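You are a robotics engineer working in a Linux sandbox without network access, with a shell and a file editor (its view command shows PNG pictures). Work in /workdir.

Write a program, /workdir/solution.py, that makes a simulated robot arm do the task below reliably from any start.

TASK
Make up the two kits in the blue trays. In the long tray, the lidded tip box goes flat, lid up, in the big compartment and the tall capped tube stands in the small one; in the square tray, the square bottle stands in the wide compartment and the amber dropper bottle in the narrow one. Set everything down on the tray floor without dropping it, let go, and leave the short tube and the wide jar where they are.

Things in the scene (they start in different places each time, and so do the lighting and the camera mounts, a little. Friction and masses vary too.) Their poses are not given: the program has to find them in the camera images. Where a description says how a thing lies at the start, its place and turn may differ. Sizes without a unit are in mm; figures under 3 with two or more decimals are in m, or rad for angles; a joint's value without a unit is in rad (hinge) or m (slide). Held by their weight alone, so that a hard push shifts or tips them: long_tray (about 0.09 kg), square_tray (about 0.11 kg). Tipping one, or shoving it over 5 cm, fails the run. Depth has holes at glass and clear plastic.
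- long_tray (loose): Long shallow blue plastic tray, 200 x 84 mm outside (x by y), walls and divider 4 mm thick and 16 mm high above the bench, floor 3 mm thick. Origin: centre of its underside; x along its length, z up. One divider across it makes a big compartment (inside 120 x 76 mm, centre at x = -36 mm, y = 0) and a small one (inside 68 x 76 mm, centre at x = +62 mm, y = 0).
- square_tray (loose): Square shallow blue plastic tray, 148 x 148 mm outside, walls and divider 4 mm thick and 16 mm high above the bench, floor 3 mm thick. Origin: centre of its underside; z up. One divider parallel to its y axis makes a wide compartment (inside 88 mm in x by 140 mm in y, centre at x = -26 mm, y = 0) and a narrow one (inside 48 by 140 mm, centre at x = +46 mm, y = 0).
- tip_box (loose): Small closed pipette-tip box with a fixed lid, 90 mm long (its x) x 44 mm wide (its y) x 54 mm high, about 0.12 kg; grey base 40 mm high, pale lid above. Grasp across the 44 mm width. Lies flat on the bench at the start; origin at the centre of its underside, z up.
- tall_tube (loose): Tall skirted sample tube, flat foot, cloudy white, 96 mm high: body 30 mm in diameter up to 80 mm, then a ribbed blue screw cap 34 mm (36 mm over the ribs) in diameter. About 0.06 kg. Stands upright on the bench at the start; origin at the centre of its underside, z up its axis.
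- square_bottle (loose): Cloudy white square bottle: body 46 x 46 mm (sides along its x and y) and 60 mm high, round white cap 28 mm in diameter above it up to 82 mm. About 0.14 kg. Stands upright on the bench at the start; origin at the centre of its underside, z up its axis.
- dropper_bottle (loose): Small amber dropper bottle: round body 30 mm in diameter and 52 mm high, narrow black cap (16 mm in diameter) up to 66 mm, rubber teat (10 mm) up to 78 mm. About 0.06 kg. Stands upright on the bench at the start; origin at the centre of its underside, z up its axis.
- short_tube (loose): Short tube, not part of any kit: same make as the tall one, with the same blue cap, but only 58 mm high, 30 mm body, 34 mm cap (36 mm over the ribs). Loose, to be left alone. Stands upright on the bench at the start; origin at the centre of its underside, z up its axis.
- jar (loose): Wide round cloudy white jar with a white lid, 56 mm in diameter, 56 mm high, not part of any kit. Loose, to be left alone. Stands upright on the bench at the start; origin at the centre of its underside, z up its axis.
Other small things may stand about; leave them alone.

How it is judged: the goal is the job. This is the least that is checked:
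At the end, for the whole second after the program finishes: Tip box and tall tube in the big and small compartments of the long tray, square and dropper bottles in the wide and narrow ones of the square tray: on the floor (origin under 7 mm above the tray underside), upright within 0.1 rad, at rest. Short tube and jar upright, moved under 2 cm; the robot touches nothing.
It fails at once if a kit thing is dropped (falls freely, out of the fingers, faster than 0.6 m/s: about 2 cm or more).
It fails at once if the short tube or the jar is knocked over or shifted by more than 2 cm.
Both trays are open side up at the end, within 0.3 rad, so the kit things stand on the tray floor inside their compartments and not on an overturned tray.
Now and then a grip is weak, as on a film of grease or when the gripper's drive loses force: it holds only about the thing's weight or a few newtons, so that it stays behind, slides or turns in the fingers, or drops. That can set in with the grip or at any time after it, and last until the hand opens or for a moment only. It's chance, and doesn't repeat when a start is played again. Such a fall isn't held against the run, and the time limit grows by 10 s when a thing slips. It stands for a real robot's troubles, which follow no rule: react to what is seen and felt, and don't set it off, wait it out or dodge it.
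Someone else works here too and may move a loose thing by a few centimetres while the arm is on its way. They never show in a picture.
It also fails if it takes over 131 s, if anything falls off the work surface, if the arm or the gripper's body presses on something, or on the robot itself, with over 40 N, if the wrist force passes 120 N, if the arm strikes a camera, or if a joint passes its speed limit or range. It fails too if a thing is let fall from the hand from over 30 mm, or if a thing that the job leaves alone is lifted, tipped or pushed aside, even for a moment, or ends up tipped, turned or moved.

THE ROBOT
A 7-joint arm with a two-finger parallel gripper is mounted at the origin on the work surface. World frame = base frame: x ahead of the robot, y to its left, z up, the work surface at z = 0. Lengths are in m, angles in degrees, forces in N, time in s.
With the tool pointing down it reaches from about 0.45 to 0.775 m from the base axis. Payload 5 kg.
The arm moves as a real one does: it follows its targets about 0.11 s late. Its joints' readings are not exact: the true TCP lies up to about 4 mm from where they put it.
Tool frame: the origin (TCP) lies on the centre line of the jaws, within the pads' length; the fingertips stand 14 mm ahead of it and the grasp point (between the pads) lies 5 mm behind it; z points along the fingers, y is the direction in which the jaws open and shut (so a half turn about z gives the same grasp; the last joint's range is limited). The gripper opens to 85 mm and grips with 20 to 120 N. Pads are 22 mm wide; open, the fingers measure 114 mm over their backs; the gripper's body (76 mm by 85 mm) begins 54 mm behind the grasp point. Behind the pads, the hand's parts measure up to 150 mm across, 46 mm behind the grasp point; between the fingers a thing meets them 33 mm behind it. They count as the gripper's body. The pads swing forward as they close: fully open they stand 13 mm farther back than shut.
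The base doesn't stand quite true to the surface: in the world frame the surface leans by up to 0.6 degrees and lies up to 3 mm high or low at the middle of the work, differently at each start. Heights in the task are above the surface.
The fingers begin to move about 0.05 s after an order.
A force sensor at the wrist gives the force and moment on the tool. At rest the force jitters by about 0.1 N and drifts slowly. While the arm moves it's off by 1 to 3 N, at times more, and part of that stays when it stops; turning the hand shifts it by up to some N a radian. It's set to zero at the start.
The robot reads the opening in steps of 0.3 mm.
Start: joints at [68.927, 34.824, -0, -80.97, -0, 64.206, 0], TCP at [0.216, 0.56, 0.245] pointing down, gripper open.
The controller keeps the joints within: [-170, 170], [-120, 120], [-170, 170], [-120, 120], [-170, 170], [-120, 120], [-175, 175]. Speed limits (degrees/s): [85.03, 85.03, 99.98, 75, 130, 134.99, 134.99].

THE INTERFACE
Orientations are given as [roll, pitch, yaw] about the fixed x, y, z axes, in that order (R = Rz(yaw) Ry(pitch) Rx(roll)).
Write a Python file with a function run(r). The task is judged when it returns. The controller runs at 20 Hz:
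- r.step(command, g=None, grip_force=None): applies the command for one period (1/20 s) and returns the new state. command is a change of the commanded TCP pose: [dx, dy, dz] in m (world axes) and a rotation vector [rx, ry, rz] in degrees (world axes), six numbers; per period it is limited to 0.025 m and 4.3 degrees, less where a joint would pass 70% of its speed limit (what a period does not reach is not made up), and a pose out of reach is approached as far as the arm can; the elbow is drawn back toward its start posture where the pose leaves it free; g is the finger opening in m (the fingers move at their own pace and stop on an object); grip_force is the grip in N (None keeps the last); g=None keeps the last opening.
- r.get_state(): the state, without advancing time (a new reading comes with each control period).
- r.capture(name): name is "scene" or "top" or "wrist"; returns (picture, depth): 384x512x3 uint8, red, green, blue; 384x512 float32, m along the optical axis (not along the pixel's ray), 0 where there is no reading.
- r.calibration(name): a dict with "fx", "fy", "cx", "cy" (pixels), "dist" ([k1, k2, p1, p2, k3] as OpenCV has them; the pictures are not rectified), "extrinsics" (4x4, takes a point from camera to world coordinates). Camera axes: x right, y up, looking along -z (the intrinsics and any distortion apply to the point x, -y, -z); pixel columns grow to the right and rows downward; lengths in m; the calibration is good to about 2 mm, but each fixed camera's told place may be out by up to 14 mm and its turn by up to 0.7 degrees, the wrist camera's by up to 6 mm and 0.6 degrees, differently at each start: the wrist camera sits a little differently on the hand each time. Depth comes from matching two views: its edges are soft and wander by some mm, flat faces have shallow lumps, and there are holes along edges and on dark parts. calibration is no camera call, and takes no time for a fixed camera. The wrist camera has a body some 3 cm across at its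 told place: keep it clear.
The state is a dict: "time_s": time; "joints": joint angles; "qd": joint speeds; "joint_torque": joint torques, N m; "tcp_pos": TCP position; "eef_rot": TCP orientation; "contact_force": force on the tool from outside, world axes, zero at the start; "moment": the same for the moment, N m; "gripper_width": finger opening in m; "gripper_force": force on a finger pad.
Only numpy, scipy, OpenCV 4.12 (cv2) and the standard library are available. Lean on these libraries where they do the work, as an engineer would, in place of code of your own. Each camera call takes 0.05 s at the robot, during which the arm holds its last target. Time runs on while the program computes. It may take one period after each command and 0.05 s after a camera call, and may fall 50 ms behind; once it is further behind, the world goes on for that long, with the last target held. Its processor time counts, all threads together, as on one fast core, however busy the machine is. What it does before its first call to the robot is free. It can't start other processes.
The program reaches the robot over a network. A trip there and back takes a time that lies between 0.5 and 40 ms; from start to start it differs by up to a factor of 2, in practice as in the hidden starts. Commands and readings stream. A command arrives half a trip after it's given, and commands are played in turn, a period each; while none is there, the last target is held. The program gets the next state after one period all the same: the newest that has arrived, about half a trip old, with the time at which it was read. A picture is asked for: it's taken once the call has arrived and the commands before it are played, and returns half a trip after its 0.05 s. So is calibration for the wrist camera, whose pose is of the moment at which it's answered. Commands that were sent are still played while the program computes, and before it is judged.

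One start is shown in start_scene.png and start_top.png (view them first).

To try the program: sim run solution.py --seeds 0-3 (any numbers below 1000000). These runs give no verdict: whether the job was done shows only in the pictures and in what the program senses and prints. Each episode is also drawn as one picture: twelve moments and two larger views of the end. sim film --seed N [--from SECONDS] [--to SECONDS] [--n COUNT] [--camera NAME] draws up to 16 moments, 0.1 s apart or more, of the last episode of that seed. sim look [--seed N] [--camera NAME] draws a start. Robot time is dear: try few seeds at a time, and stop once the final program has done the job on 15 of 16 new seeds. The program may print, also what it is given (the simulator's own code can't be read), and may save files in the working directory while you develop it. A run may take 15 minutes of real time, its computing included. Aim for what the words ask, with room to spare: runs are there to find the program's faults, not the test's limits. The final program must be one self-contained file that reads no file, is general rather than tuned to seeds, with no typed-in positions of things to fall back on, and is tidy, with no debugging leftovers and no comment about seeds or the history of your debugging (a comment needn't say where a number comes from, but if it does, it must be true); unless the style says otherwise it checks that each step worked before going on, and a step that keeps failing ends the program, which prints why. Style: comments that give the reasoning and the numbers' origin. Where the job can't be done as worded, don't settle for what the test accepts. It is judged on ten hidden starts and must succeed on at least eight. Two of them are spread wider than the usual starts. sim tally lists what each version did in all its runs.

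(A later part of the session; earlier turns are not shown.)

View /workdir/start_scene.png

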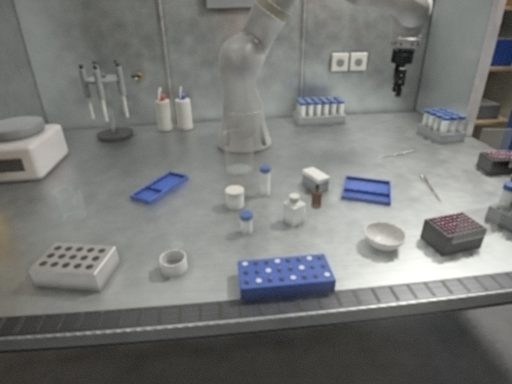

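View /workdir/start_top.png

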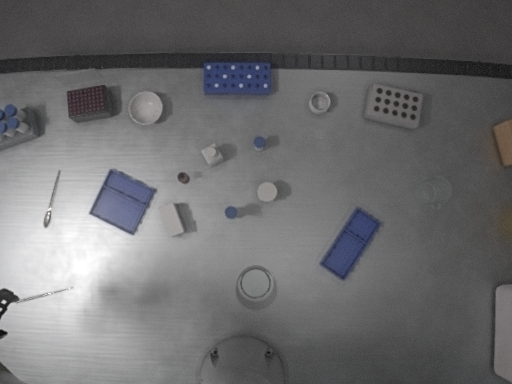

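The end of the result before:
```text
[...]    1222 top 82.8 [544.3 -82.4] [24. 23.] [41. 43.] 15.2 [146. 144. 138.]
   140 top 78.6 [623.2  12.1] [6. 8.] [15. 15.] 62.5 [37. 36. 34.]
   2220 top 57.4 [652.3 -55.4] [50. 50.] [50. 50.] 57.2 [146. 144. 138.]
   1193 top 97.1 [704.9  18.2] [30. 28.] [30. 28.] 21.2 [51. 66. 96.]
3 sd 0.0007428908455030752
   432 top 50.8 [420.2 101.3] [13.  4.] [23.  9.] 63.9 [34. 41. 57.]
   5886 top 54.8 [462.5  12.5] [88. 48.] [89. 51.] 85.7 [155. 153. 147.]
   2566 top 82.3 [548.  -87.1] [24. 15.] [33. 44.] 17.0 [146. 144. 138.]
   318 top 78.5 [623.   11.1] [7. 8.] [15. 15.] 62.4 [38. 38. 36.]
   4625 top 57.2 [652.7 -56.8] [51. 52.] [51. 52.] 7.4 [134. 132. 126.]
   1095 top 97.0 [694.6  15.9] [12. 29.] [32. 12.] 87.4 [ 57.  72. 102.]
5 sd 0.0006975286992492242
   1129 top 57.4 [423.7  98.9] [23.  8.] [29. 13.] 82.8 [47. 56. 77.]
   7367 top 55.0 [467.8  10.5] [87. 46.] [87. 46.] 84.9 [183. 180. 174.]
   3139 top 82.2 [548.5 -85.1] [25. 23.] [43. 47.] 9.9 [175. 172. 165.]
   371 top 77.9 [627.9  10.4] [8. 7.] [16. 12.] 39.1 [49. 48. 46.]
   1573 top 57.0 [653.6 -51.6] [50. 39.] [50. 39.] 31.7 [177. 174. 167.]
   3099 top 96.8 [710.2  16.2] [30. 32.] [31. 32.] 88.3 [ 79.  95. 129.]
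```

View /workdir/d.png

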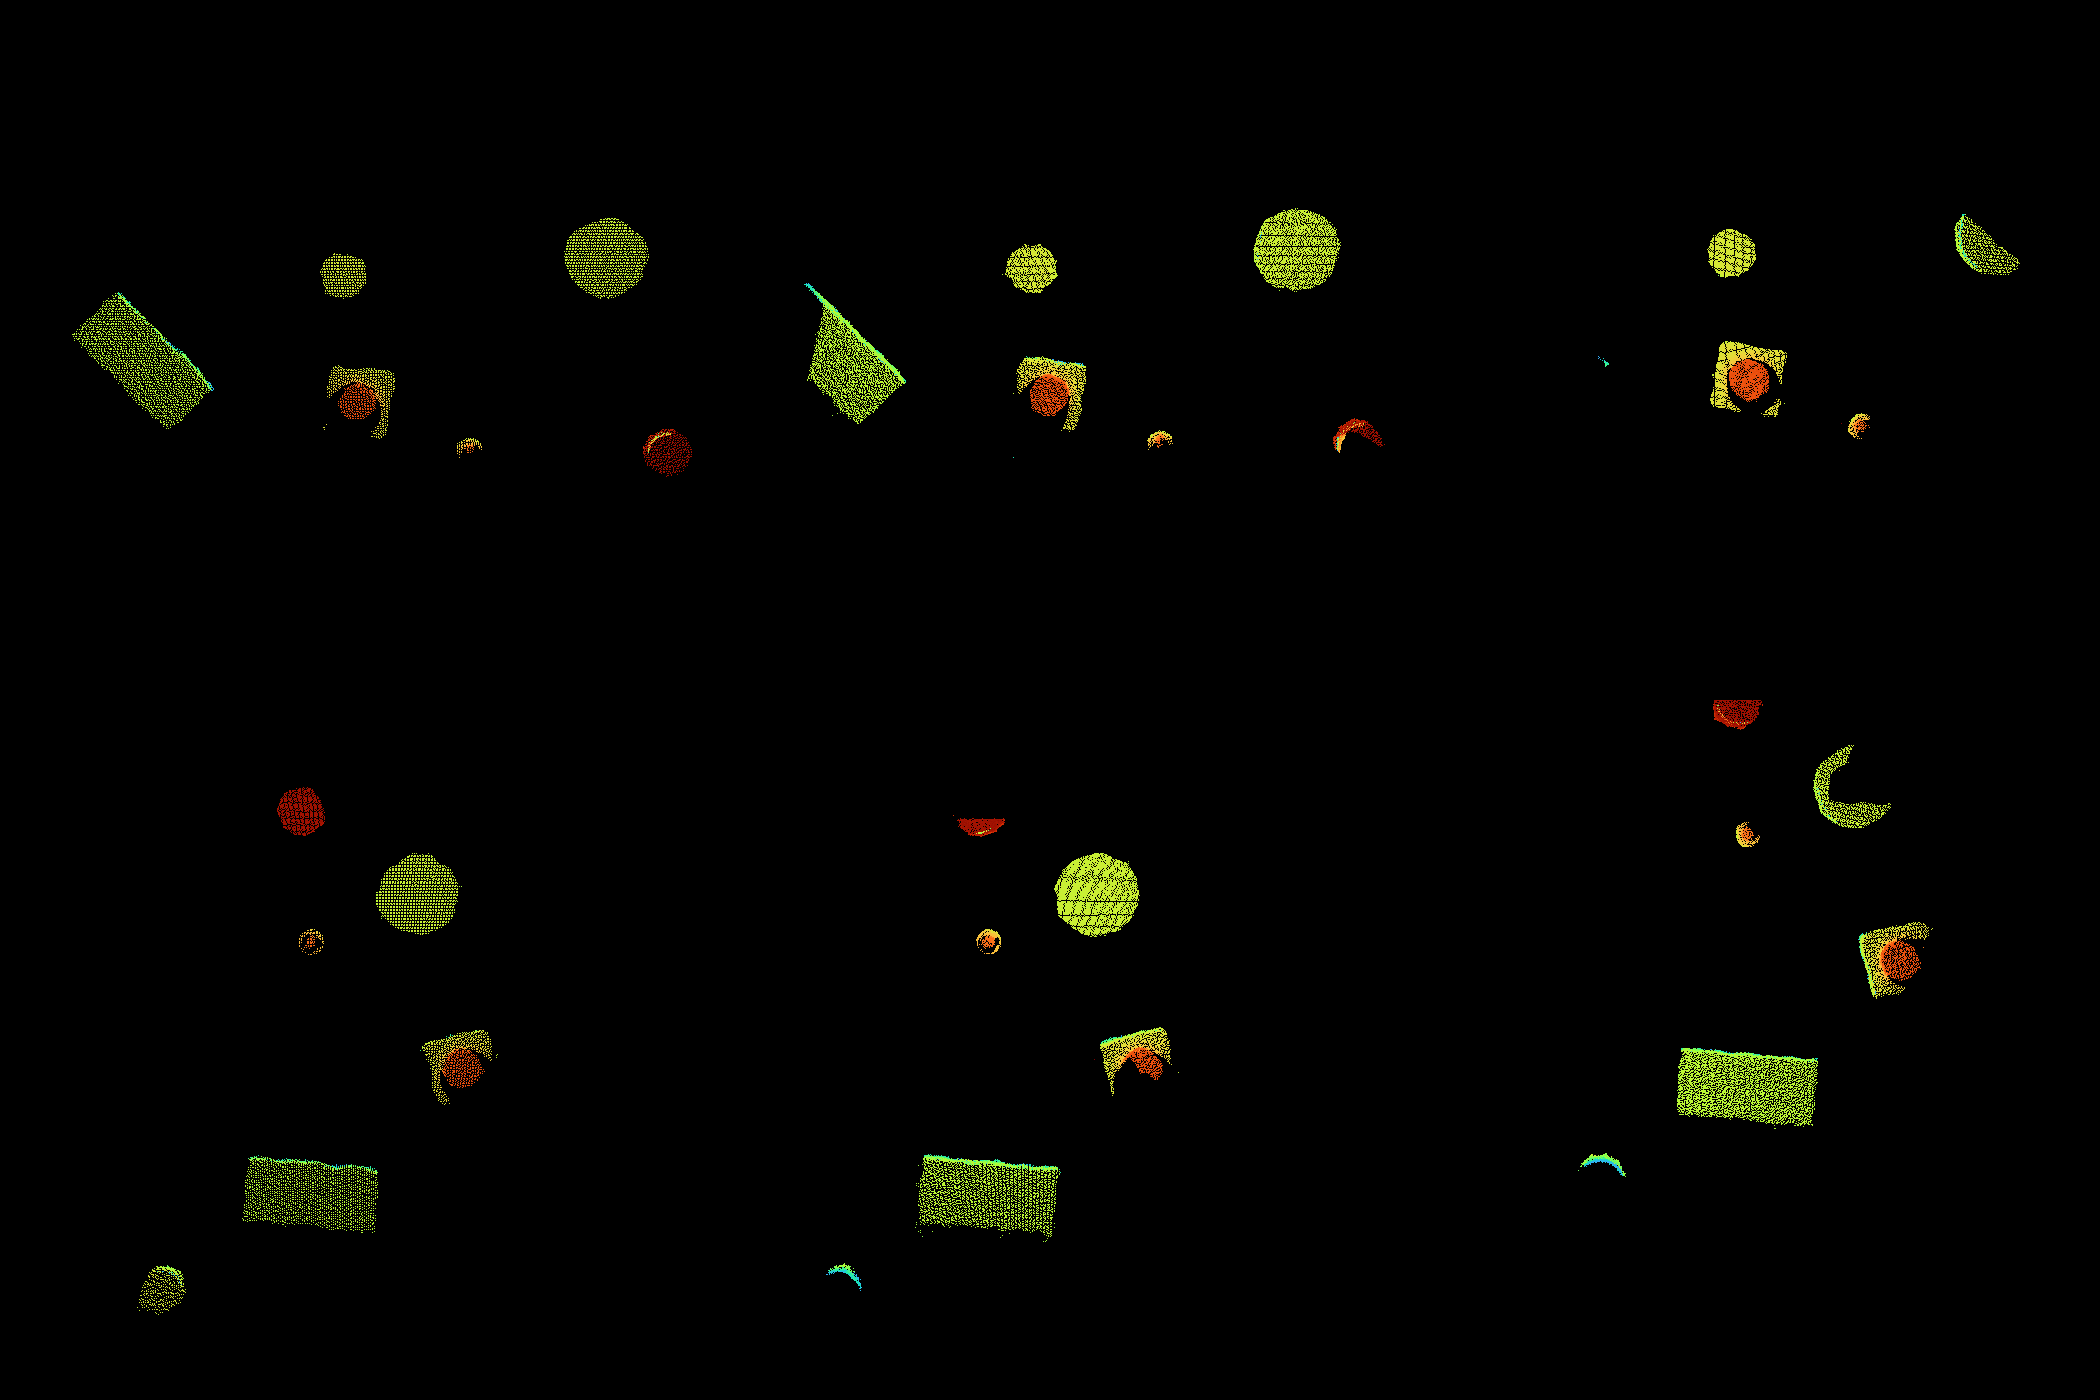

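```bash
cd /workdir; cat > solution.py <<'E'
import collections
import dataclasses
import functools

import cv2
import numpy as np
from scipy import ndimage, optimize
from scipy.spatial.transform import Rotation

DT = 0.05

# ---------------------------------------------------------------- the things

# height, half: half the footprint, width: across the jaws, grip: TCP height above the
# underside, symmetry: turn in degrees that gives the same grasp (0: round).
Shape = collections.namedtuple("Shape", "height half width grip symmetry")
SHAPES = {
    "tall_tube": Shape(0.096, (0.018, 0.018), 0.036, 0.074, 0),
    "square_bottle": Shape(0.082, (0.023, 0.023), 0.046, 0.052, 90),
    "dropper_bottle": Shape(0.078, (0.015, 0.015), 0.030, 0.047, 0),
    "tip_box": Shape(0.054, (0.045, 0.022), 0.044, 0.036, 180),
    "short_tube": Shape(0.058, (0.018, 0.018), 0.036, None, 0),
    "jar": Shape(0.056, (0.028, 0.028), 0.056, None, 0),
}
TRAYS = {"long_tray": (0.100, 0.042, 0.026), "square_tray": (0.074, 0.074, 0.020)}
WALL, RIM, FLOOR = 0.004, 0.016, 0.003
KIT = {
    "tall_tube": ("long_tray", 0.062, (0.034, 0.038)),
    "square_bottle": ("square_tray", -0.026, (0.044, 0.070)),
    "dropper_bottle": ("square_tray", 0.046, (0.024, 0.070)),
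    "tip_box": ("long_tray", -0.036, (0.060, 0.038)),
}

SPEED_LIMITS = np.array([85, 85, 100, 75, 130, 135, 135.0])
JOINT_LIMITS = np.array([170, 120, 170, 120, 170, 120, 175.0])
SHOULDER, UPPER_ARM, FOREARM, TOOL = 0.36, 0.42, 0.40, 0.2855
OPEN = 0.085
GRIP_FORCE = 50
TRAVEL = 0.15


class Failed(Exception):
    """A step did not work."""


def wrap(angle, period=360.0):
    return (angle + period / 2) % period - period / 2


def heading(yaw):
    return np.array([np.cos(np.radians(yaw)), np.sin(np.radians(yaw))])


def bearing(xy):
    return np.degrees(np.arctan2(xy[1], xy[0]))


def turned(xy, yaw):
    c, s = heading(yaw)
    return np.asarray(xy) @ np.array([[c, s], [-s, c]])


# ---------------------------------------------------------------- the arm

def pose_of(xy, z, yaw, pitch=0.0):
    return np.array([xy[0], xy[1], z, yaw, pitch], float)


def rotation(pose):
    pose = np.asarray(pose)
    angles = np.stack([np.full_like(pose[..., 3], 180), pose[..., 4], pose[..., 3]], -1)
    return Rotation.from_euler("xyz", angles, degrees=True)


def joints_for(poses):
    poses = np.atleast_2d(poses)
    tool = rotation(poses)
    wrist = poses[:, :3] - tool.apply([0, 0, TOOL]) - [0, 0, SHOULDER]
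    out = np.hypot(wrist[:, 0], wrist[:, 1])
    cos = (out ** 2 + wrist[:, 2] ** 2 - UPPER_ARM ** 2 - FOREARM ** 2) / (2 * UPPER_ARM * FOREARM)
    elbow = np.arccos(np.clip(cos, -1, 1))
    q1 = np.arctan2(wrist[:, 1], wrist[:, 0])
    q2 = np.arctan2(out, wrist[:, 2]) - np.arctan2(FOREARM * np.sin(elbow),
                                                   UPPER_ARM + FOREARM * np.cos(elbow))
    m = (Rotation.from_euler("ZY", np.c_[q1, q2 + elbow]).inv() * tool).as_matrix()
    q = np.degrees(np.c_[q1, q2, 0 * q1, -elbow, np.arctan2(m[:, 1, 2], m[:, 0, 2]),
                         np.arccos(np.clip(m[:, 2, 2], -1, 1)), np.arctan2(-m[:, 2, 1], m[:, 2, 0])])
    return q


def reachable(poses):
    q = joints_for(poses)
    return np.all(np.abs(q) < JOINT_LIMITS - [5, 5, 5, 2, 5, 5, 8], 1) & (q[:, 3] < -15) & (q[:, 5] > 15)


def path_between(a, b, share):
    share = np.asarray(share)[:, None]
    polar = [np.r_[np.hypot(*p[:2]), np.arctan2(p[1], p[0]), p[2:]] for p in (a, b)]
    path = polar[0] + share * (polar[1] - polar[0])
    path[:, :2] = path[:, :1] * np.c_[np.cos(path[:, 1]), np.sin(path[:, 1])]
    return path


def unwound(pose):
    pose = np.array(pose, float)
    pose[3] = bearing(pose) + wrap(pose[3] - bearing(pose))
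    return pose


class Arm:
    def __init__(self, robot):
        self.robot = robot
        self.state = robot.get_state()
        self.pose = self.measured()

    def measured(self):
        _, pitch, yaw = self.state["eef_rot"]
        return unwound(np.r_[self.state["tcp_pos"], yaw, pitch])

    @property
    def width(self):
        return self.state["gripper_width"]

    def step(self, pose=None, opening=None):
        pose = self.pose if pose is None else pose
        turn = (rotation(pose) * rotation(self.pose).inv()).as_rotvec(degrees=True)
        self.state = self.robot.step(np.r_[pose[:3] - self.pose[:3], turn], opening, GRIP_FORCE)
        self.pose = np.array(pose)

    def wait(self, seconds, opening=None):
        for _ in range(round(seconds / DT)):
            self.step(opening=opening)

    def force(self, periods=4):
        readings = []
        for _ in range(periods):
            self.step()
            readings.append(self.state["contact_force"])
        return np.mean(readings, 0)

    def settle(self):
        for _ in range(20):
            self.step()
            error = np.abs(self.measured() - self.pose)
            if error[:3].max() < 0.0004 and error[3:].max() < 0.1:
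                return
        self.pose = self.measured()

    def move(self, goal, speed=0.45, opening=None, stop=None, settle=True, ramp=0.3):
        goal = unwound(goal)
        share = np.linspace(0, 1, 41)
        path = path_between(self.pose, goal, share)
        if not reachable(goal)[0]:
            raise Failed("a pose is out of reach: %s" % goal.round(3))
        steps = np.diff(path, axis=0)
        times = np.max([np.linalg.norm(steps[:, :3], axis=1) / speed,
                        np.linalg.norm(steps[:, 3:], axis=1) / 80,
                        np.max(np.abs(wrap(np.diff(joints_for(path), axis=0))) / SPEED_LIMITS, 1) / 0.6], 0)
        clock = np.r_[0, np.cumsum(times + 1e-6)]
        n = int(np.ceil(clock[-1] / DT))
        m = max(1, min(round(ramp / DT), 2 * n))
        progress = np.cumsum(np.convolve(np.ones(n) / n, np.ones(m) / m))
        for pose in path_between(self.pose, goal, np.interp(progress * clock[-1], clock, share)):
            self.step(pose, opening)
            if stop and stop():
                return False
        if settle:
            self.settle()
        return True

    def at_height(self, z):
        return np.r_[self.pose[:2], z, self.pose[3:]]

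    def fingers(self, opening):
        self.wait(0.2, opening)
        for _ in range(25):
            before = self.width
            self.step()
            if abs(self.width - before) < 0.0004:
                return


# ---------------------------------------------------------------- seeing

@functools.lru_cache
def pixel_rays(fx, fy, cx, cy, dist):
    rows, cols = np.mgrid[:384, :512].astype(np.float32)
    matrix = np.array([[fx, 0, cx], [0, fy, cy], [0, 0, 1]])
    xy = cv2.undistortPoints(np.dstack([cols, rows]).reshape(-1, 1, 2), matrix, np.array(dist))
    xy = xy.reshape(384, 512, 2)
    return np.dstack([xy[..., 0], -xy[..., 1], -np.ones_like(cols)])


def rays_of(lens):
    return pixel_rays(lens["fx"], lens["fy"], lens["cx"], lens["cy"], tuple(lens["dist"]))


def tool_frame(state):
    frame = np.eye(4)
    frame[:3, :3] = Rotation.from_euler("xyz", state["eef_rot"], degrees=True).as_matrix()
    frame[:3, 3] = state["tcp_pos"]
    return frame


def depth_step(depth):
    kernel = np.ones((3, 3), np.uint8)
    return cv2.dilate(depth, kernel) - cv2.erode(np.where(depth > 0, depth, np.float32(9)), kernel)


def mount_from_pads(depths, lens, mount):
    clouds = []
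    for depth in depths:
        near = (depth > 0) & (depth < 0.16) & (depth_step(depth) < 0.004)
        clouds.append((rays_of(lens)[near] * depth[near, None]) @ mount[:3, :3].T + mount[:3, 3])
    cloud = np.vstack(clouds)
    marks = []
    for side in (1, -1):
        x, y, z = (cloud * [1, side, 1]).T
        pad = (z > -0.026) & (z < -0.010) & (np.abs(y - 0.045) < 0.015) & (np.abs(x) < 0.02)
        if pad.sum() < 100:
            raise Failed("the wrist camera does not see the pads")
        front = np.percentile(x[pad], 90)
        face = np.median(y[pad & (x < front - 0.003) & (x > front - 0.014) & (y < np.percentile(y[pad], 5) + 0.003)])
        strip = (np.abs(y - face) < 0.0015) & (np.abs(x - front + 0.006) < 0.007) & (z > -0.046)
        marks.append([front, side * face, np.percentile(z[strip], 3)])
    error = np.mean(marks, 0) - [0.011, 0, 0.001 - 0.0375]
    mount = mount.copy()
    mount[:3, 3] -= error
    return mount


class View:
    def __init__(self, picture, depth, lens, camera, tool=None):
        self.lens, self.camera, self.depth, self.picture = lens, camera, depth, picture
        self.close = tool is not None
        self.rays = rays_of(lens) @ camera[:3, :3].T.astype(np.float32)
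        self.xyz = self.rays * depth[..., None] + camera[:3, 3].astype(np.float32)
        self.valid = depth > 0
        self.plane = self.fit_bench()
        self.height = self.xyz[..., 2] - self.bench(self.xyz[..., :2])
        self.firm = self.valid & (depth_step(depth) < (0.006 if self.close else 0.02))
        self.hand = np.zeros_like(self.valid)
        if self.close:
            local = (self.xyz - tool[:3, 3].astype(np.float32)) @ tool[:3, :3].astype(np.float32)
            self.local = local
            self.hand = self.valid & (local[..., 2] < 0.018) & (np.abs(local[..., 0]) < 0.03)
        colour = cv2.blur(picture, (3, 3)).astype(np.float32)
        red, green, blue = cv2.split(colour)
        self.blue = (blue - red > 0.12 * (blue + red) + 3) & (blue - green > 0.07 * (blue + green))
        self.amber = (red - blue > 0.10 * (blue + red) + 3) & (red - green > 0.07 * (red + green))

    def fit_bench(self):
        p = self.xyz[::5, ::5][self.valid[::5, ::5]].astype(float)
        p = p[(np.abs(p[:, 2]) < 0.04) & (np.abs(np.hypot(p[:, 0], p[:, 1]) - 0.55) < 0.3)]
        if len(p) < 100:
            raise Failed("the bench is not in the picture")
        rows = np.c_[p[:, :2], np.ones(len(p))]
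        plane = np.array([0, 0, np.median(p[:, 2])])
        for _ in range(5):
            miss = np.abs(p[:, 2] - rows @ plane)
            near = miss < 3 * np.median(miss)
            plane = np.linalg.lstsq(rows[near], p[near, 2], rcond=None)[0]
        return plane.astype(np.float32)

    def bench(self, xy):
        return xy @ self.plane[:2] + self.plane[2]

    def points(self, mask):
        return np.c_[self.xyz[mask][:, :2], self.height[mask]]

    def at_level(self, mask, height):
        rays, eye = self.rays[mask], self.camera[:3, 3]
        reach = (self.bench(eye[:2]) + height - eye[2]) / (rays[:, 2] - rays[:, :2] @ self.plane[:2])
        return eye[:2] + rays[:, :2] * reach[:, None]

    def sees_past(self, points):
        world = np.c_[points[:, :2], points[:, 2] + self.bench(points[:, :2])]
        p = (world - self.camera[:3, 3]) @ self.camera[:3, :3] * [1, -1, -1]
        col = np.round(self.lens["cx"] + self.lens["fx"] * p[:, 0] / p[:, 2]).astype(int)
        row = np.round(self.lens["cy"] + self.lens["fy"] * p[:, 1] / p[:, 2]).astype(int)
        inside = (col >= 0) & (col < 512) & (row >= 0) & (row < 384)
        return np.sum(self.depth[row[inside], col[inside]] > p[inside, 2] + 0.02) / len(points)


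@dataclasses.dataclass
class Thing:
    name: str
    xy: np.ndarray
    yaw: float
    top: float
    points: np.ndarray = None
    bench: float = 0.0


def rectangle(xy):
    centre, (a, b), yaw = cv2.minAreaRect(np.float32(xy * 1000))
    if a < b:
        a, b, yaw = b, a, yaw + 90
    return np.array(centre) / 1000, a / 1000, b / 1000, yaw


def thinned(points, cell=0.004):
    points = points[np.argsort(-points[:, 2])]
    cells = np.floor(points[:, :2] / cell).astype(np.int64) @ [100000, 1]
    return points[np.unique(cells, return_index=True)[1]]


def clusters(xy, cell):
    if not len(xy):
        return []
    index = ((xy - xy.min(0)) / cell).astype(int)
    grid = np.zeros(index.max(0) + 1, bool)
    grid[tuple(index.T)] = True
    labels, count = ndimage.label(grid, np.ones((3, 3)))
    labels = labels[tuple(index.T)]
    return [np.flatnonzero(labels == k + 1) for k in range(count)]


def recognise(points, blue, close):
    height = points[:, 2]
    top = np.percentile(height, 95)
    crown = height > top - (0.005 if close else 0.012)
    top = np.median(height[crown]) if crown.mean() > 0.7 else top
    centre, long, short, yaw = rectangle(points[crown, :2])
    slack = 0.0 if close else 0.005

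    def like(name, length, width, under=0.009):
        return (-0.004 - slack < top - SHAPES[name].height < 0.007 + slack
                and -under - 2.5 * slack < long - length < 0.007 + slack
                and -under - 2.5 * slack < short - width < 0.009 + slack)

    if blue[crown].mean() > 0.5:
        for name in ("tall_tube", "short_tube"):
            if like(name, 0.035, 0.035):
                return Thing(name, centre, 0.0, top)
    elif like("tip_box", 0.090, 0.044):
        return Thing("tip_box", centre, yaw, top)
    elif like("jar", 0.056, 0.056, 0.012):
        return Thing("jar", centre, 0.0, top)
    else:
        _, body, _, yaw = rectangle(points[height > 0.045, :2]) if top > 0.05 else (0, 0, 0, 0)
        if 0.033 < body < 0.062 and like("square_bottle", 0.028, 0.028):
            return Thing("square_bottle", centre, yaw, top)
        if body < 0.024 and -0.006 - 2 * slack < top - SHAPES["dropper_bottle"].height < 0.007:
            return Thing("dropper_bottle", centre, 0.0, top)
    return Thing("other", rectangle(points[:, :2])[0], yaw, top)


def find_things(view):
    radius = np.hypot(view.xyz[..., 0], view.xyz[..., 1])
    mask = (view.firm & ~view.hand & (view.height > 0.022) & (view.height < 0.125)
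            & (radius > 0.3) & (radius < 0.9) & (view.xyz[..., 0] > 0))
    points, blue = view.points(mask), view.blue[mask]
    found = []
    for member in clusters(points[:, :2], 0.003 if view.close else 0.005):
        if len(member) >= (25 if view.close else 4):
            thing = recognise(points[member], blue[member], view.close)
            thing.points, thing.bench = thinned(points[member], 0.002), view.bench(thing.xy)
            found.append(thing)
    return found


def wall_distance(name, local):
    hx, hy, divider = TRAYS[name]
    x, y = local[..., 0], local[..., 1]
    hx, hy = hx - WALL / 2, hy - WALL / 2
    beyond_x, beyond_y = np.maximum(np.abs(x) - hx, 0), np.maximum(np.abs(y) - hy, 0)
    return np.minimum(np.hypot(np.abs(y) - hy, beyond_x),
                      np.hypot(np.minimum(np.abs(np.abs(x) - hx), np.abs(x - divider)), beyond_y))


def find_trays(view):
    xy = view.at_level(view.blue & (~view.valid | (np.abs(view.height) < 0.024)), RIM / 2)
    xy = xy[(np.abs(np.hypot(*xy.T) - 0.6) < 0.32) & (xy[:, 0] > 0)]
    best = {}
    for member in clusters(xy, 0.004):
        if len(member) < 500:
            continue
        centre, long, short, yaw = rectangle(xy[member])
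        for name, (hx, hy, _) in TRAYS.items():
            miss = abs(long - 2 * hx) + abs(short - 2 * hy)
            if miss < best.get(name, (0.05,))[0]:
                best[name] = miss, Thing(name, centre, yaw, RIM)
    return {name: tray for name, (_, tray) in best.items()}


def fit_tray(view, guess, yaws):
    name, cell = guess.name, 0.002
    near = np.abs(view.xyz[..., :2] - guess.xy.astype(np.float32)).max(-1) < 0.189
    walls = view.points(near & view.valid & view.blue & (view.height > 0.008) & (view.height < 0.021))[:, :2]
    flat = view.points(near & view.firm & (view.height < 0.005))[:, :2]
    if len(walls) < 150:
        return None
    evidence = np.zeros((191, 191), np.float32)
    for xy, value in ((flat, -0.5), (walls, 1.0)):
        evidence[tuple((np.round((xy - guess.xy) / cell).astype(int) + 95).T)] = value
    grid = np.dstack(np.mgrid[-57:58, -57:58]) * cell
    scores = []
    for yaw in yaws:
        template = np.exp(-(wall_distance(name, turned(grid, -yaw)) / 0.004) ** 2).astype(np.float32)
        _, score, _, (col, row) = cv2.minMaxLoc(cv2.matchTemplate(evidence, template, cv2.TM_CCORR))
        scores.append((score, *(guess.xy + (np.array([row, col]) - 38) * cell), yaw))
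    start = np.array(max(scores)[1:])

    def misses(p):
        return wall_distance(name, turned(walls - p[:2], -p[2]))

    walls = walls[::2]
    walls = walls[misses(start) < 0.008]
    fit = optimize.least_squares(misses, start, loss="soft_l1", f_scale=0.002,
                                 x_scale=[0.001, 0.001, 1], max_nfev=12).x
    local = turned(walls - fit[:2], -fit[2])[misses(fit) < 0.003]
    hx, hy, _ = TRAYS[name]
    along = np.abs(local[:, 1]) > hy - 2 * WALL
    seen = [len(np.unique(np.round(local[along] / [0.005, 0.05]), axis=0)) * 0.005,
            len(np.unique(np.round(local[~along] / [0.05, 0.005]), axis=0)) * 0.005]
    if min(seen) < 0.06:
        return None
    return Thing(name, fit[:2], fit[2], RIM, bench=view.bench(fit[:2]))


# ---------------------------------------------------------------- planning

def outline(thing):
    if thing.name in TRAYS:
        hx, hy, _ = TRAYS[thing.name]
        grid = np.mgrid[-hx + 0.002:hx:0.004, -hy + 0.002:hy:0.004].reshape(2, -1).T
        grid = grid[wall_distance(thing.name, grid) < 0.0021]
    elif thing.name in SHAPES:
        shape = SHAPES[thing.name]
        grid = np.mgrid[-1:1:17j, -1:1:11j].reshape(2, -1).T
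        if not shape.symmetry:
            grid = grid / np.maximum(1, np.hypot(*grid.T))[:, None]
        grid = grid * shape.half
    else:
        return thinned(thing.points)
    return np.c_[thing.xy + turned(grid, thing.yaw), np.full(len(grid), thing.top)]


def clearance(pose, opening, obstacles, closed=None):
    local = rotation(pose).inv().apply(obstacles - pose[:3])
    inner, outer = (opening if closed is None else closed) / 2, opening / 2
    parts = np.array([[0, 0, 0.012, outer + 0.015, 0.014],
                      [0, 0, 0.018, outer + 0.024, -0.025],
                      [0, 0, 0.020, 0.075, -0.045],
                      [0, 0, 0.043, 0.043, -0.057],
                      [0.070, 0.012, 0.022, 0.022, -0.106]])
    gaps = np.concatenate([np.abs(local[:, None, :2] - parts[:, :2]) - parts[:, 2:4],
                           local[:, None, 2:] - parts[:, 4:]], 2)
    return np.linalg.norm(np.maximum(gaps, 0), axis=2).min(initial=1.0)


def compartment(name, tray):
    return tray.xy + KIT[name][1] * heading(tray.yaw)


def in_place(thing, tray):
    shape = SHAPES[thing.name]
    offset = np.abs(turned(thing.xy - compartment(thing.name, tray), -tray.yaw))
    return (np.all(offset < np.array(KIT[thing.name][2]) - shape.half + 0.004)
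            and abs(thing.top - shape.height - FLOOR) < 0.004)


class Job:
    def __init__(self, robot):
        self.robot = robot
        self.arm = Arm(robot)
        self.known = {}
        self.others = []
        self.view = None
        self.lens = robot.calibration("wrist")
        told = np.linalg.inv(tool_frame(self.arm.state)) @ self.lens["extrinsics"]
        self.mount = mount_from_pads([robot.capture("wrist")[1] for _ in range(3)], self.lens, told)
        self.say("mount", ((self.mount - told)[:3, 3] * 1000).round(1))

    def say(self, *words):
        print("%5.1f s:" % self.arm.state["time_s"], *words)

    def overview(self):
        lens = self.robot.calibration("top")
        view = View(*self.robot.capture("top"), lens, lens["extrinsics"])
        self.known.update(find_trays(view))
        for thing in sorted(find_things(view), key=lambda t: -abs(np.hypot(*t.xy) - 0.6)):
            if thing.name in SHAPES:
                self.known[thing.name] = thing
            else:
                self.others.append(thing)
        self.say("top", {k: v.xy.round(3) for k, v in self.known.items()})

    def snap(self):
        picture, depth = self.robot.capture("wrist")
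        tool = tool_frame(self.arm.state)
        self.view = View(picture, depth, self.lens, tool @ self.mount, tool)
        return self.view

    def look(self, held=None):
        self.seen = find_things(self.snap())
        fresh = {}
        for thing in self.seen:
            if thing.name in SHAPES and thing.name != held:
                fresh[thing.name] = thing
        self.known.update(fresh)
        return fresh

    def obstacles(self, around, without, reach=0.17):
        points = [outline(t) for t in self.known.values() if t.name != without]
        own = self.known.get(without)
        points += [outline(t) for t in self.seen if t.name == "other"
                   and (own is None or np.linalg.norm(t.xy - own.xy) > max(SHAPES[without].half))]
        points = np.vstack(points)
        return points[np.linalg.norm(points[:, :2] - around, axis=1) < reach]

    def viewpoint(self, xy, yaw, z, back):
        for turn in (0, 180):
            for share in (1, 0.5, 0):
                pose = unwound(pose_of(xy - share * back * heading(yaw + turn), z, yaw + turn))
                if reachable(pose)[0]:
                    return pose
        raise Failed("no reachable view of %s" % xy.round(3))

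    def survey_tray(self, name):
        guess = self.known[name]
        self.arm.move(self.viewpoint(guess.xy, bearing(guess.xy), 0.24, 0.05), opening=OPEN)
        self.look()
        turns = np.arange(0, 360, 180 if name == "long_tray" else 90)
        tray = fit_tray(self.view, guess, (guess.yaw + turns[:, None] + np.arange(-12, 13, 4)).ravel())
        if tray is None:
            raise Failed("%s not seen" % name)
        self.known[name] = tray
        self.say(name, tray.xy.round(4), round(tray.yaw, 1))

    def plan_grasp(self, thing):
        shape = SHAPES[thing.name]
        obstacles = self.obstacles(thing.xy, thing.name, 0.13)
        tray = self.known[KIT[thing.name][0]]
        yaws = thing.yaw + np.arange(0, 360, shape.symmetry) if shape.symmetry else self.arm.pose[3] + np.arange(0, 360, 15)
        options = []
        for yaw in yaws:
            for spare in (0.030, 0.016):
                pose = unwound(pose_of(thing.xy, thing.top - shape.height + shape.grip, yaw))
                if not reachable(pose)[0]:
                    continue
                gap = clearance(pose, shape.width + spare, obstacles)
                score = (min(gap, 0.008) * 2 + min(gap, 0.025) + 0.4 * spare
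                         - 4e-5 * abs(pose[3] - self.arm.pose[3]) - 2e-5 * abs(pose[3] - bearing(pose)))
                options.append((score, gap, pose, shape.width + spare))
        if not options:
            raise Failed("%s is out of reach" % thing.name)
        return max(options, key=lambda o: o[0])[1:]

    def pick(self, name):
        arm, shape = self.arm, SHAPES[name]
        for _ in range(4):
            thing = self.known[name]
            _, pose, _ = self.plan_grasp(thing)
            arm.move(self.viewpoint(thing.xy, pose[3], TRAVEL, 0.045), opening=OPEN)
            if name in self.look():
                break
            arm.move(self.viewpoint(thing.xy, pose[3], 0.25, 0.045), opening=OPEN)
            self.look()
        else:
            raise Failed("%s not found" % name)
        thing = self.known[name]
        gap, pose, opening = self.plan_grasp(thing)
        self.say("pick", name, thing.xy.round(4), round(thing.top, 4), pose.round(3), round(gap, 4), opening)
        pose[2] += thing.bench
        arm.move(np.r_[pose[:2], arm.pose[2], pose[3:]], opening=opening, settle=False)
        crown = thing.points[thing.points[:, 2] > thing.top - 0.005]
        crown = np.c_[thing.xy + 0.8 * (crown[:, :2] - thing.xy), crown[:, 2]]
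        for z in (thing.bench + thing.top + 0.022, pose[2]):
            base = arm.state["contact_force"][2]
            if not arm.move(arm.at_height(z), 0.12, stop=lambda: arm.state["contact_force"][2] > base + 8):
                raise Failed("touched")
            past = self.snap().sees_past(crown)
            self.say("past", past)
            if past > 0.1:
                raise Failed("moved")
        empty = arm.force()
        arm.fingers(0.0)
        self.say("width", arm.width, arm.state["gripper_force"], arm.force() - empty)
        self.snap()
        if abs(arm.width - shape.width) > 0.006:
            raise Failed("bad width")
        self.hang = arm.pose[2] - thing.bench - (thing.top - shape.height)
        width = arm.width
        arm.move(arm.at_height(arm.pose[2] + 0.012), 0.08)
        self.say("weight", arm.force() - empty, arm.width)
        self.snap()
        if not arm.move(arm.at_height(thing.bench + self.hang + 0.125), 0.25, stop=lambda: arm.width < width - 0.004):
            raise Failed("lost")
        self.snap()
        return width

    def place(self, name, width):
        arm, shape = self.arm, SHAPES[name]
        tray_name = KIT[name][0]
        del self.known[name]

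        def plan():
            tray = self.known[tray_name]
            xy = compartment(name, tray)
            obstacles = self.obstacles(xy, name, 0.13)
            options = []
            for yaw in tray.yaw + np.arange(0, 360, shape.symmetry or 30):
                pose = unwound(pose_of(xy, self.hang + FLOOR, yaw))
                if reachable(pose)[0]:
                    gap = clearance(pose, shape.width + 0.02, obstacles)
                    options.append((min(gap, 0.008) * 2 + min(gap, 0.025) - 4e-5 * abs(pose[3] - arm.pose[3]), gap, pose))
            return max(options, key=lambda o: o[0])[1:]

        gap, pose = plan()
        lost = lambda: arm.width < width - 0.004
        if not arm.move(self.viewpoint(pose[:2], pose[3], arm.pose[2], 0.04), 0.35, stop=lost):
            raise Failed("lost")
        self.look(name)
        guess = self.known[tray_name]
        tray = fit_tray(self.view, guess, guess.yaw + np.arange(-24, 25, 4))
        if tray is None:
            raise Failed("tray not seen")
        self.known[tray_name] = tray
        gap, pose = plan()
        self.say("place", tray.xy - guess.xy, tray.yaw - guess.yaw, pose.round(3), round(gap, 4))
        pose[2] += self.view.bench(pose[:2])
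        arm.move(np.r_[pose[:2], arm.pose[2], pose[3:]], 0.2, stop=lost, settle=False)
        arm.move(arm.at_height(pose[2] + 0.03), 0.2, stop=lost)
        again = fit_tray(self.snap(), tray, tray.yaw + np.arange(-8, 9, 4))
        self.say("again", again and (again.xy - tray.xy, again.yaw - tray.yaw))
        base = arm.force()[2]
        touch = lambda: arm.state["contact_force"][2] > base + 3
        free = arm.move(arm.at_height(pose[2] + 0.005), 0.04, stop=touch, settle=False, ramp=0.15)
        free = free and arm.move(arm.at_height(pose[2] - 0.005), 0.012, stop=touch, settle=False, ramp=0.05)
        self.say("touch", not free, arm.measured()[2] - pose[2], arm.pose[2] - pose[2])
        arm.step(arm.at_height(arm.measured()[2]))
        arm.settle()
        self.say("force", arm.force()[2] - base)
        self.snap()
        arm.fingers(shape.width + 0.02)
        arm.move(arm.at_height(TRAVEL), 0.25)
        fresh = self.look()
        self.say("placed", name in fresh and (turned(fresh[name].xy - compartment(name, tray), -tray.yaw), fresh[name].top, in_place(fresh[name], tray)))

    def run(self):
        self.overview()
        self.seen = []
        for name in sorted(TRAYS, key=lambda n: -bearing(self.known[n].xy)):
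            self.survey_tray(name)
        for name in KIT:
            for _ in range(2):
                try:
                    self.place(name, self.pick(name))
                    break
                except Failed as why:
                    self.say("FAILED", why)
                    self.arm.wait(0.5)
                    self.snap()
                    self.arm.fingers(OPEN)
                    self.arm.move(self.arm.at_height(0.25))
                    self.look()
                    if name not in self.known:
                        break


def run(r):
    Job(r).run()
E
cat > dev.py <<'E'
import sys, pickle, os, traceback, numpy as np
sys.path.insert(0,'/workdir')
import solution
class Rec:
    def __init__(s,r): s.r=r; s.log=[]; s.caps=[]; s.cal={}; s.st=None
    def get_state(s): s.st=s.r.get_state(); return s.st
    def step(s,c,g=None,f=None): s.st=s.r.step(c,g,f); s.log.append((c,g,s.st)); return s.st
    def capture(s,n): x=s.r.capture(n); s.caps.append((n,s.st,x)); return x
    def calibration(s,n): s.cal[n]=s.r.calibration(n); return s.cal[n]
def run(r,main=None):
    R=Rec(r)
    try: (main or solution.run)(R)
    except Exception: print(traceback.format_exc())
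    finally:
        tag='%04d'%(int(abs(R.cal['top']['extrinsics'][0,3])*1e7)%10000); print('REC',tag)
        pickle.dump((R.log,R.caps,R.cal),open('/workdir/data/r%s.pkl'%tag,'wb'))
E
cat > t1.py <<'E'
from solution import *
import pickle,time
np.set_printoptions(precision=4,suppress=True,linewidth=150)
for f in ['g0','g1','w0','w1']:
    d=pickle.load(open('data/%s.pkl'%f,'rb'));c,z,l=d['top'];v=View(c,z,l,l['extrinsics'])
    tr=find_trays(v);print(f,[(t.name,t.xy) for t in find_things(v) if t.name!='other'],[(t.name,t.xy,t.yaw) for t in tr.values()])
    if f[0]=='g':
        c,z,l=d['wrist'];told=np.linalg.inv(tool_frame(d['state']))@l['extrinsics'];print((mount_from_pads([z],l,told)-told)[:3,3]);continue
    st,(c,z,l)=d['w'][0];told=np.linalg.inv(tool_frame(st))@l['extrinsics'];m=mount_from_pads([z],l,told);print((m-told)[:3,3])
    for st,(c,z,l) in d['w']:
        t0=time.time();T=tool_frame(st);v=View(c,z,l,T@m,T);t1=time.time();th=find_things(v);t2=time.time()
        print('  ',[(t.name[:6],t.xy,round(t.top*1e3,1),round(t.yaw)) for t in th if t.name!='other'],v.bench(st['tcp_pos'][:2]))
        for g in tr.values():
            if np.linalg.norm(g.xy-st['tcp_pos'][:2])<.15:
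                t=fit_tray(v,g,(g.yaw+np.arange(0,360,90)[:,None]+np.arange(-12,13,4)).ravel());print('    TRAY',t and (t.name,t.xy,t.yaw),t1-t0,t2-t1,time.time()-t2)
        if f=='w1':print(st['joints'],joints_for(np.r_[st['tcp_pos'],st['eef_rot'][2],0]))
E
OMP_NUM_THREADS=1 python3 t1.py
```

```text
g0 [('short_tube', array([0.4156, 0.1148])), ('tip_box', array([0.4764, 0.0178])), ('square_bottle', array([ 0.555 , -0.0783])), ('dropper_bottle', array([0.6299, 0.0169])), ('jar', array([ 0.6651, -0.0506])), ('tall_tube', array([0.7153, 0.0178])), ('tip_box', array([0.7766, 0.4309]))] [('square_tray', array([ 0.431, -0.192]), 105.00329399108887), ('long_tray', array([0.4461, 0.2117]), 146.7201385498047)]
[ 0.0034 -0.0027  0.0023]
g1 [('short_tube', array([0.4385, 0.0792])), ('square_bottle', array([ 0.4731, -0.0067])), ('tall_tube', array([ 0.5855, -0.1683])), ('dropper_bottle', array([0.6389, 0.1959])), ('tip_box', array([ 0.687 , -0.1075])), ('jar', array([0.7119, 0.1131])), ('tip_box', array([0.7597, 0.4575]))] [('long_tray', array([ 0.3896, -0.3606]), 31.138811111450195), ('square_tray', array([0.453 , 0.4419]), 83.69046020507812)]
[0.003  0.0035 0.0011]
w0 [('tall_tube', array([ 0.5152, -0.147 ])), ('dropper_bottle', array([ 0.5195, -0.0256])), ('square_bottle', array([0.5477, 0.051 ])), ('tip_box', array([0.572 , 0.1844])), ('jar', array([ 0.6381, -0.1079])), ('short_tube', array([0.6297, 0.0569])), ('tip_box', array([0.7726, 0.4337]))] [('square_tray', array([0.4163, 0.2941]), 148.04139709472656), ('long_tray', array([ 0.5148, -0.3352]), 165.06886291503906)]
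[-0.0038 -0.0018  0.0077]
   [('square', array([0.5477, 0.0456]), np.float32(82.2), 80), ('tip_bo', array([0.5738, 0.1816]), np.float32(54.1), 44), ('short_', array([0.6272, 0.0582]), np.float32(57.7), 0)] -0.007758546327177629
    TRAY ('square_tray', array([0.4144, 0.2911]), np.float64(328.66478144577684)) 0.017592430114746094 0.007908821105957031 0.07957839965820312
   [('tip_bo', array([0.5737, 0.1811]), np.float32(53.9), 45)] -0.007611125346192894
    TRAY ('square_tray', array([0.4148, 0.2913]), np.float64(328.39499954619896)) 0.01609206199645996 0.007387876510620117 0.09320926666259766
   [('tall_t', array([ 0.5181, -0.1509]), np.float32(95.7), 0), ('droppe', array([ 0.5203, -0.0267]), np.float32(77.5), 0), ('square', array([0.5495, 0.0437]), np.float32(82.5), 169), ('tip_bo', array([0.5747, 0.178 ]), np.float32(53.9), 45), ('jar', array([ 0.6395, -0.1128]), np.float32(56.0), 0), ('short_', array([0.6283, 0.0523]), np.float32(57.7), 0)] -0.010099774650510372
   [('droppe', array([ 0.5206, -0.0265]), np.float32(77.4), 0), ('square', array([0.5487, 0.0428]), np.float32(82.6), 79), ('jar', array([ 0.64  , -0.1122]), np.float32(56.0), 0), ('short_', array([0.6285, 0.0536]), np.float32(57.8), 0)] -0.010073724433180803
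   [('tall_t', array([ 0.5181, -0.1502]), np.float32(96.7), 0), ('square', array([0.5488, 0.0433]), np.float32(82.6), 129), ('jar', array([ 0.6401, -0.1124]), np.float32(56.0), 0), ('short_', array([0.6281, 0.0529]), np.float32(57.8), 0)] -0.010092016571283058
   [('droppe', array([ 0.5196, -0.0263]), np.float32(77.9), 0), ('square', array([0.5479, 0.0438]), np.float32(82.7), 79), ('short_', array([0.6279, 0.0548]), np.float32(57.8), 0)] -0.010326590170208576
   [('droppe', array([ 0.5181, -0.0265]), np.float32(78.3), 0), ('square', array([0.5479, 0.0421]), np.float32(82.5), 82), ('short_', array([0.6269, 0.0531]), np.float32(57.9), 0)] -0.009908600864002949
   [] -0.012538169672384457
    TRAY ('long_tray', array([ 0.5152, -0.3368]), np.float64(345.07391656505115)) 0.017554044723510742 0.00623774528503418 0.09232735633850098
w1 [('short_tube', array([0.4156, 0.1148])), ('tip_box', array([0.4764, 0.0178])), ('square_bottle', array([ 0.555 , -0.0783])), ('dropper_bottle', array([0.6299, 0.0169])), ('jar', array([ 0.6651, -0.0506])), ('tall_tube', array([0.7153, 0.0178])), ('tip_box', array([0.7766, 0.4309]))] [('square_tray', array([ 0.431, -0.192]), 105.00329399108887), ('long_tray', array([0.4461, 0.2117]), 146.7201385498047)]
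[ 0.0034 -0.0027  0.0023]
   [('tip_bo', array([0.4694, 0.0193]), np.float32(53.8), 85)] 0.005725200107141819
    TRAY ('long_tray', array([0.4362, 0.2091]), np.float64(326.98213492002384)) 0.01940011978149414 0.006227970123291016 0.0913240909576416
[ 35.2196  31.46    -8.5938 -86.1217   5.0316  62.7971   5.5686] [[ 29.2466  31.2192   0.     -86.1172  -0.      62.6636   9.2461]]
   [] 0.00555963820040273
    TRAY ('long_tray', array([0.4367, 0.2086]), np.float64(326.9013097024873)) 0.01880812644958496 0.00600886344909668 0.09670543670654297
[ 32.9151  37.9682  -5.2608 -90.1238   4.102   52.0989   6.2411] [[ 29.2467  37.8549   0.     -90.1232  -0.      52.0219   9.247 ]]
   [('short_', array([0.408 , 0.1068]), np.float32(57.7), 0), ('tip_bo', array([0.4687, 0.0146]), np.float32(53.6), 85), ('square', array([ 0.5477, -0.0797]), np.float32(82.6), 105), ('droppe', array([0.6267, 0.0148]), np.float32(78.2), 0), ('jar', array([ 0.6558, -0.0528]), np.float32(55.9), 0), ('tall_t', array([0.7083, 0.0208]), np.float32(95.6), 0)] 0.00421015746819822
[  4.642   32.2213  -6.7725 -84.747    4.0411  63.2695  -2.9161] [[ -0.0015  32.069   -0.     -84.7407  -0.      63.1903  -0.0025]]
   [('tip_bo', array([0.4661, 0.0152]), np.float32(53.8), 86), ('droppe', array([0.6265, 0.0138]), np.float32(78.3), 0), ('jar', array([ 0.6562, -0.0542]), np.float32(55.9), 0)] 0.004006443497105921
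[  2.8522  38.6783  -4.1438 -88.7562   3.2525  52.6796  -2.3601] [[ -0.0047  38.6074  -0.     -88.7499  -0.      52.6427  -0.0067]]
   [('square', array([ 0.5478, -0.0817]), np.float32(81.8), 105), ('droppe', array([0.6264, 0.0133]), np.float32(78.0), 0), ('jar', array([ 0.6562, -0.0539]), np.float32(55.9), 0)] 0.0042004409005347645
[  2.0555  38.6507  -2.9835 -88.756    2.3401  52.6608  -1.6986] [[ -0.0024  38.6055  -0.     -88.7594  -0.      52.6352  -0.0055]]
   [('tip_bo', array([0.4652, 0.014 ]), np.float32(53.7), 85), ('square', array([ 0.5458, -0.0816]), np.float32(82.0), 100), ('droppe', array([0.625 , 0.0136]), np.float32(77.7), 0), ('tall_t', array([0.7076, 0.0197]), np.float32(96.6), 0)] 0.003763361532484042
[ -8.6369  39.2159  12.5753 -88.7521  -9.9058  53.1248 -82.8481] [[ -0.0024  38.6094  -0.     -88.7484  -0.      52.6422 -90.0013]]
   [('tip_bo', array([0.4691, 0.0122]), np.float32(53.8), 86), ('square', array([ 0.5481, -0.0832]), np.float32(82.5), 13), ('droppe', array([0.6267, 0.0111]), np.float32(78.2), 0), ('jar', array([ 0.6566, -0.0556]), np.float32(55.9), 0), ('tall_t', array([0.71  , 0.0177]), np.float32(96.4), 0)] 0.004186046033109374
[ 12.4577  39.8844 -18.2371 -88.7549  14.4231  53.6835  79.6076] [[ -0.0026  38.6071  -0.     -88.7495  -0.      52.6434  89.9965]]
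   [] 0.0024271842116891846
    TRAY ('square_tray', array([ 0.4237, -0.1959]), np.float64(375.9900644947004)) 0.019138336181640625 0.006561756134033203 0.09887170791625977
[-29.5256  37.8672   0.3934 -90.1122  -0.3069  52.0186   0.9731] [[-29.2512  37.8599  -0.     -90.1064  -0.      52.0338   0.7481]]
```

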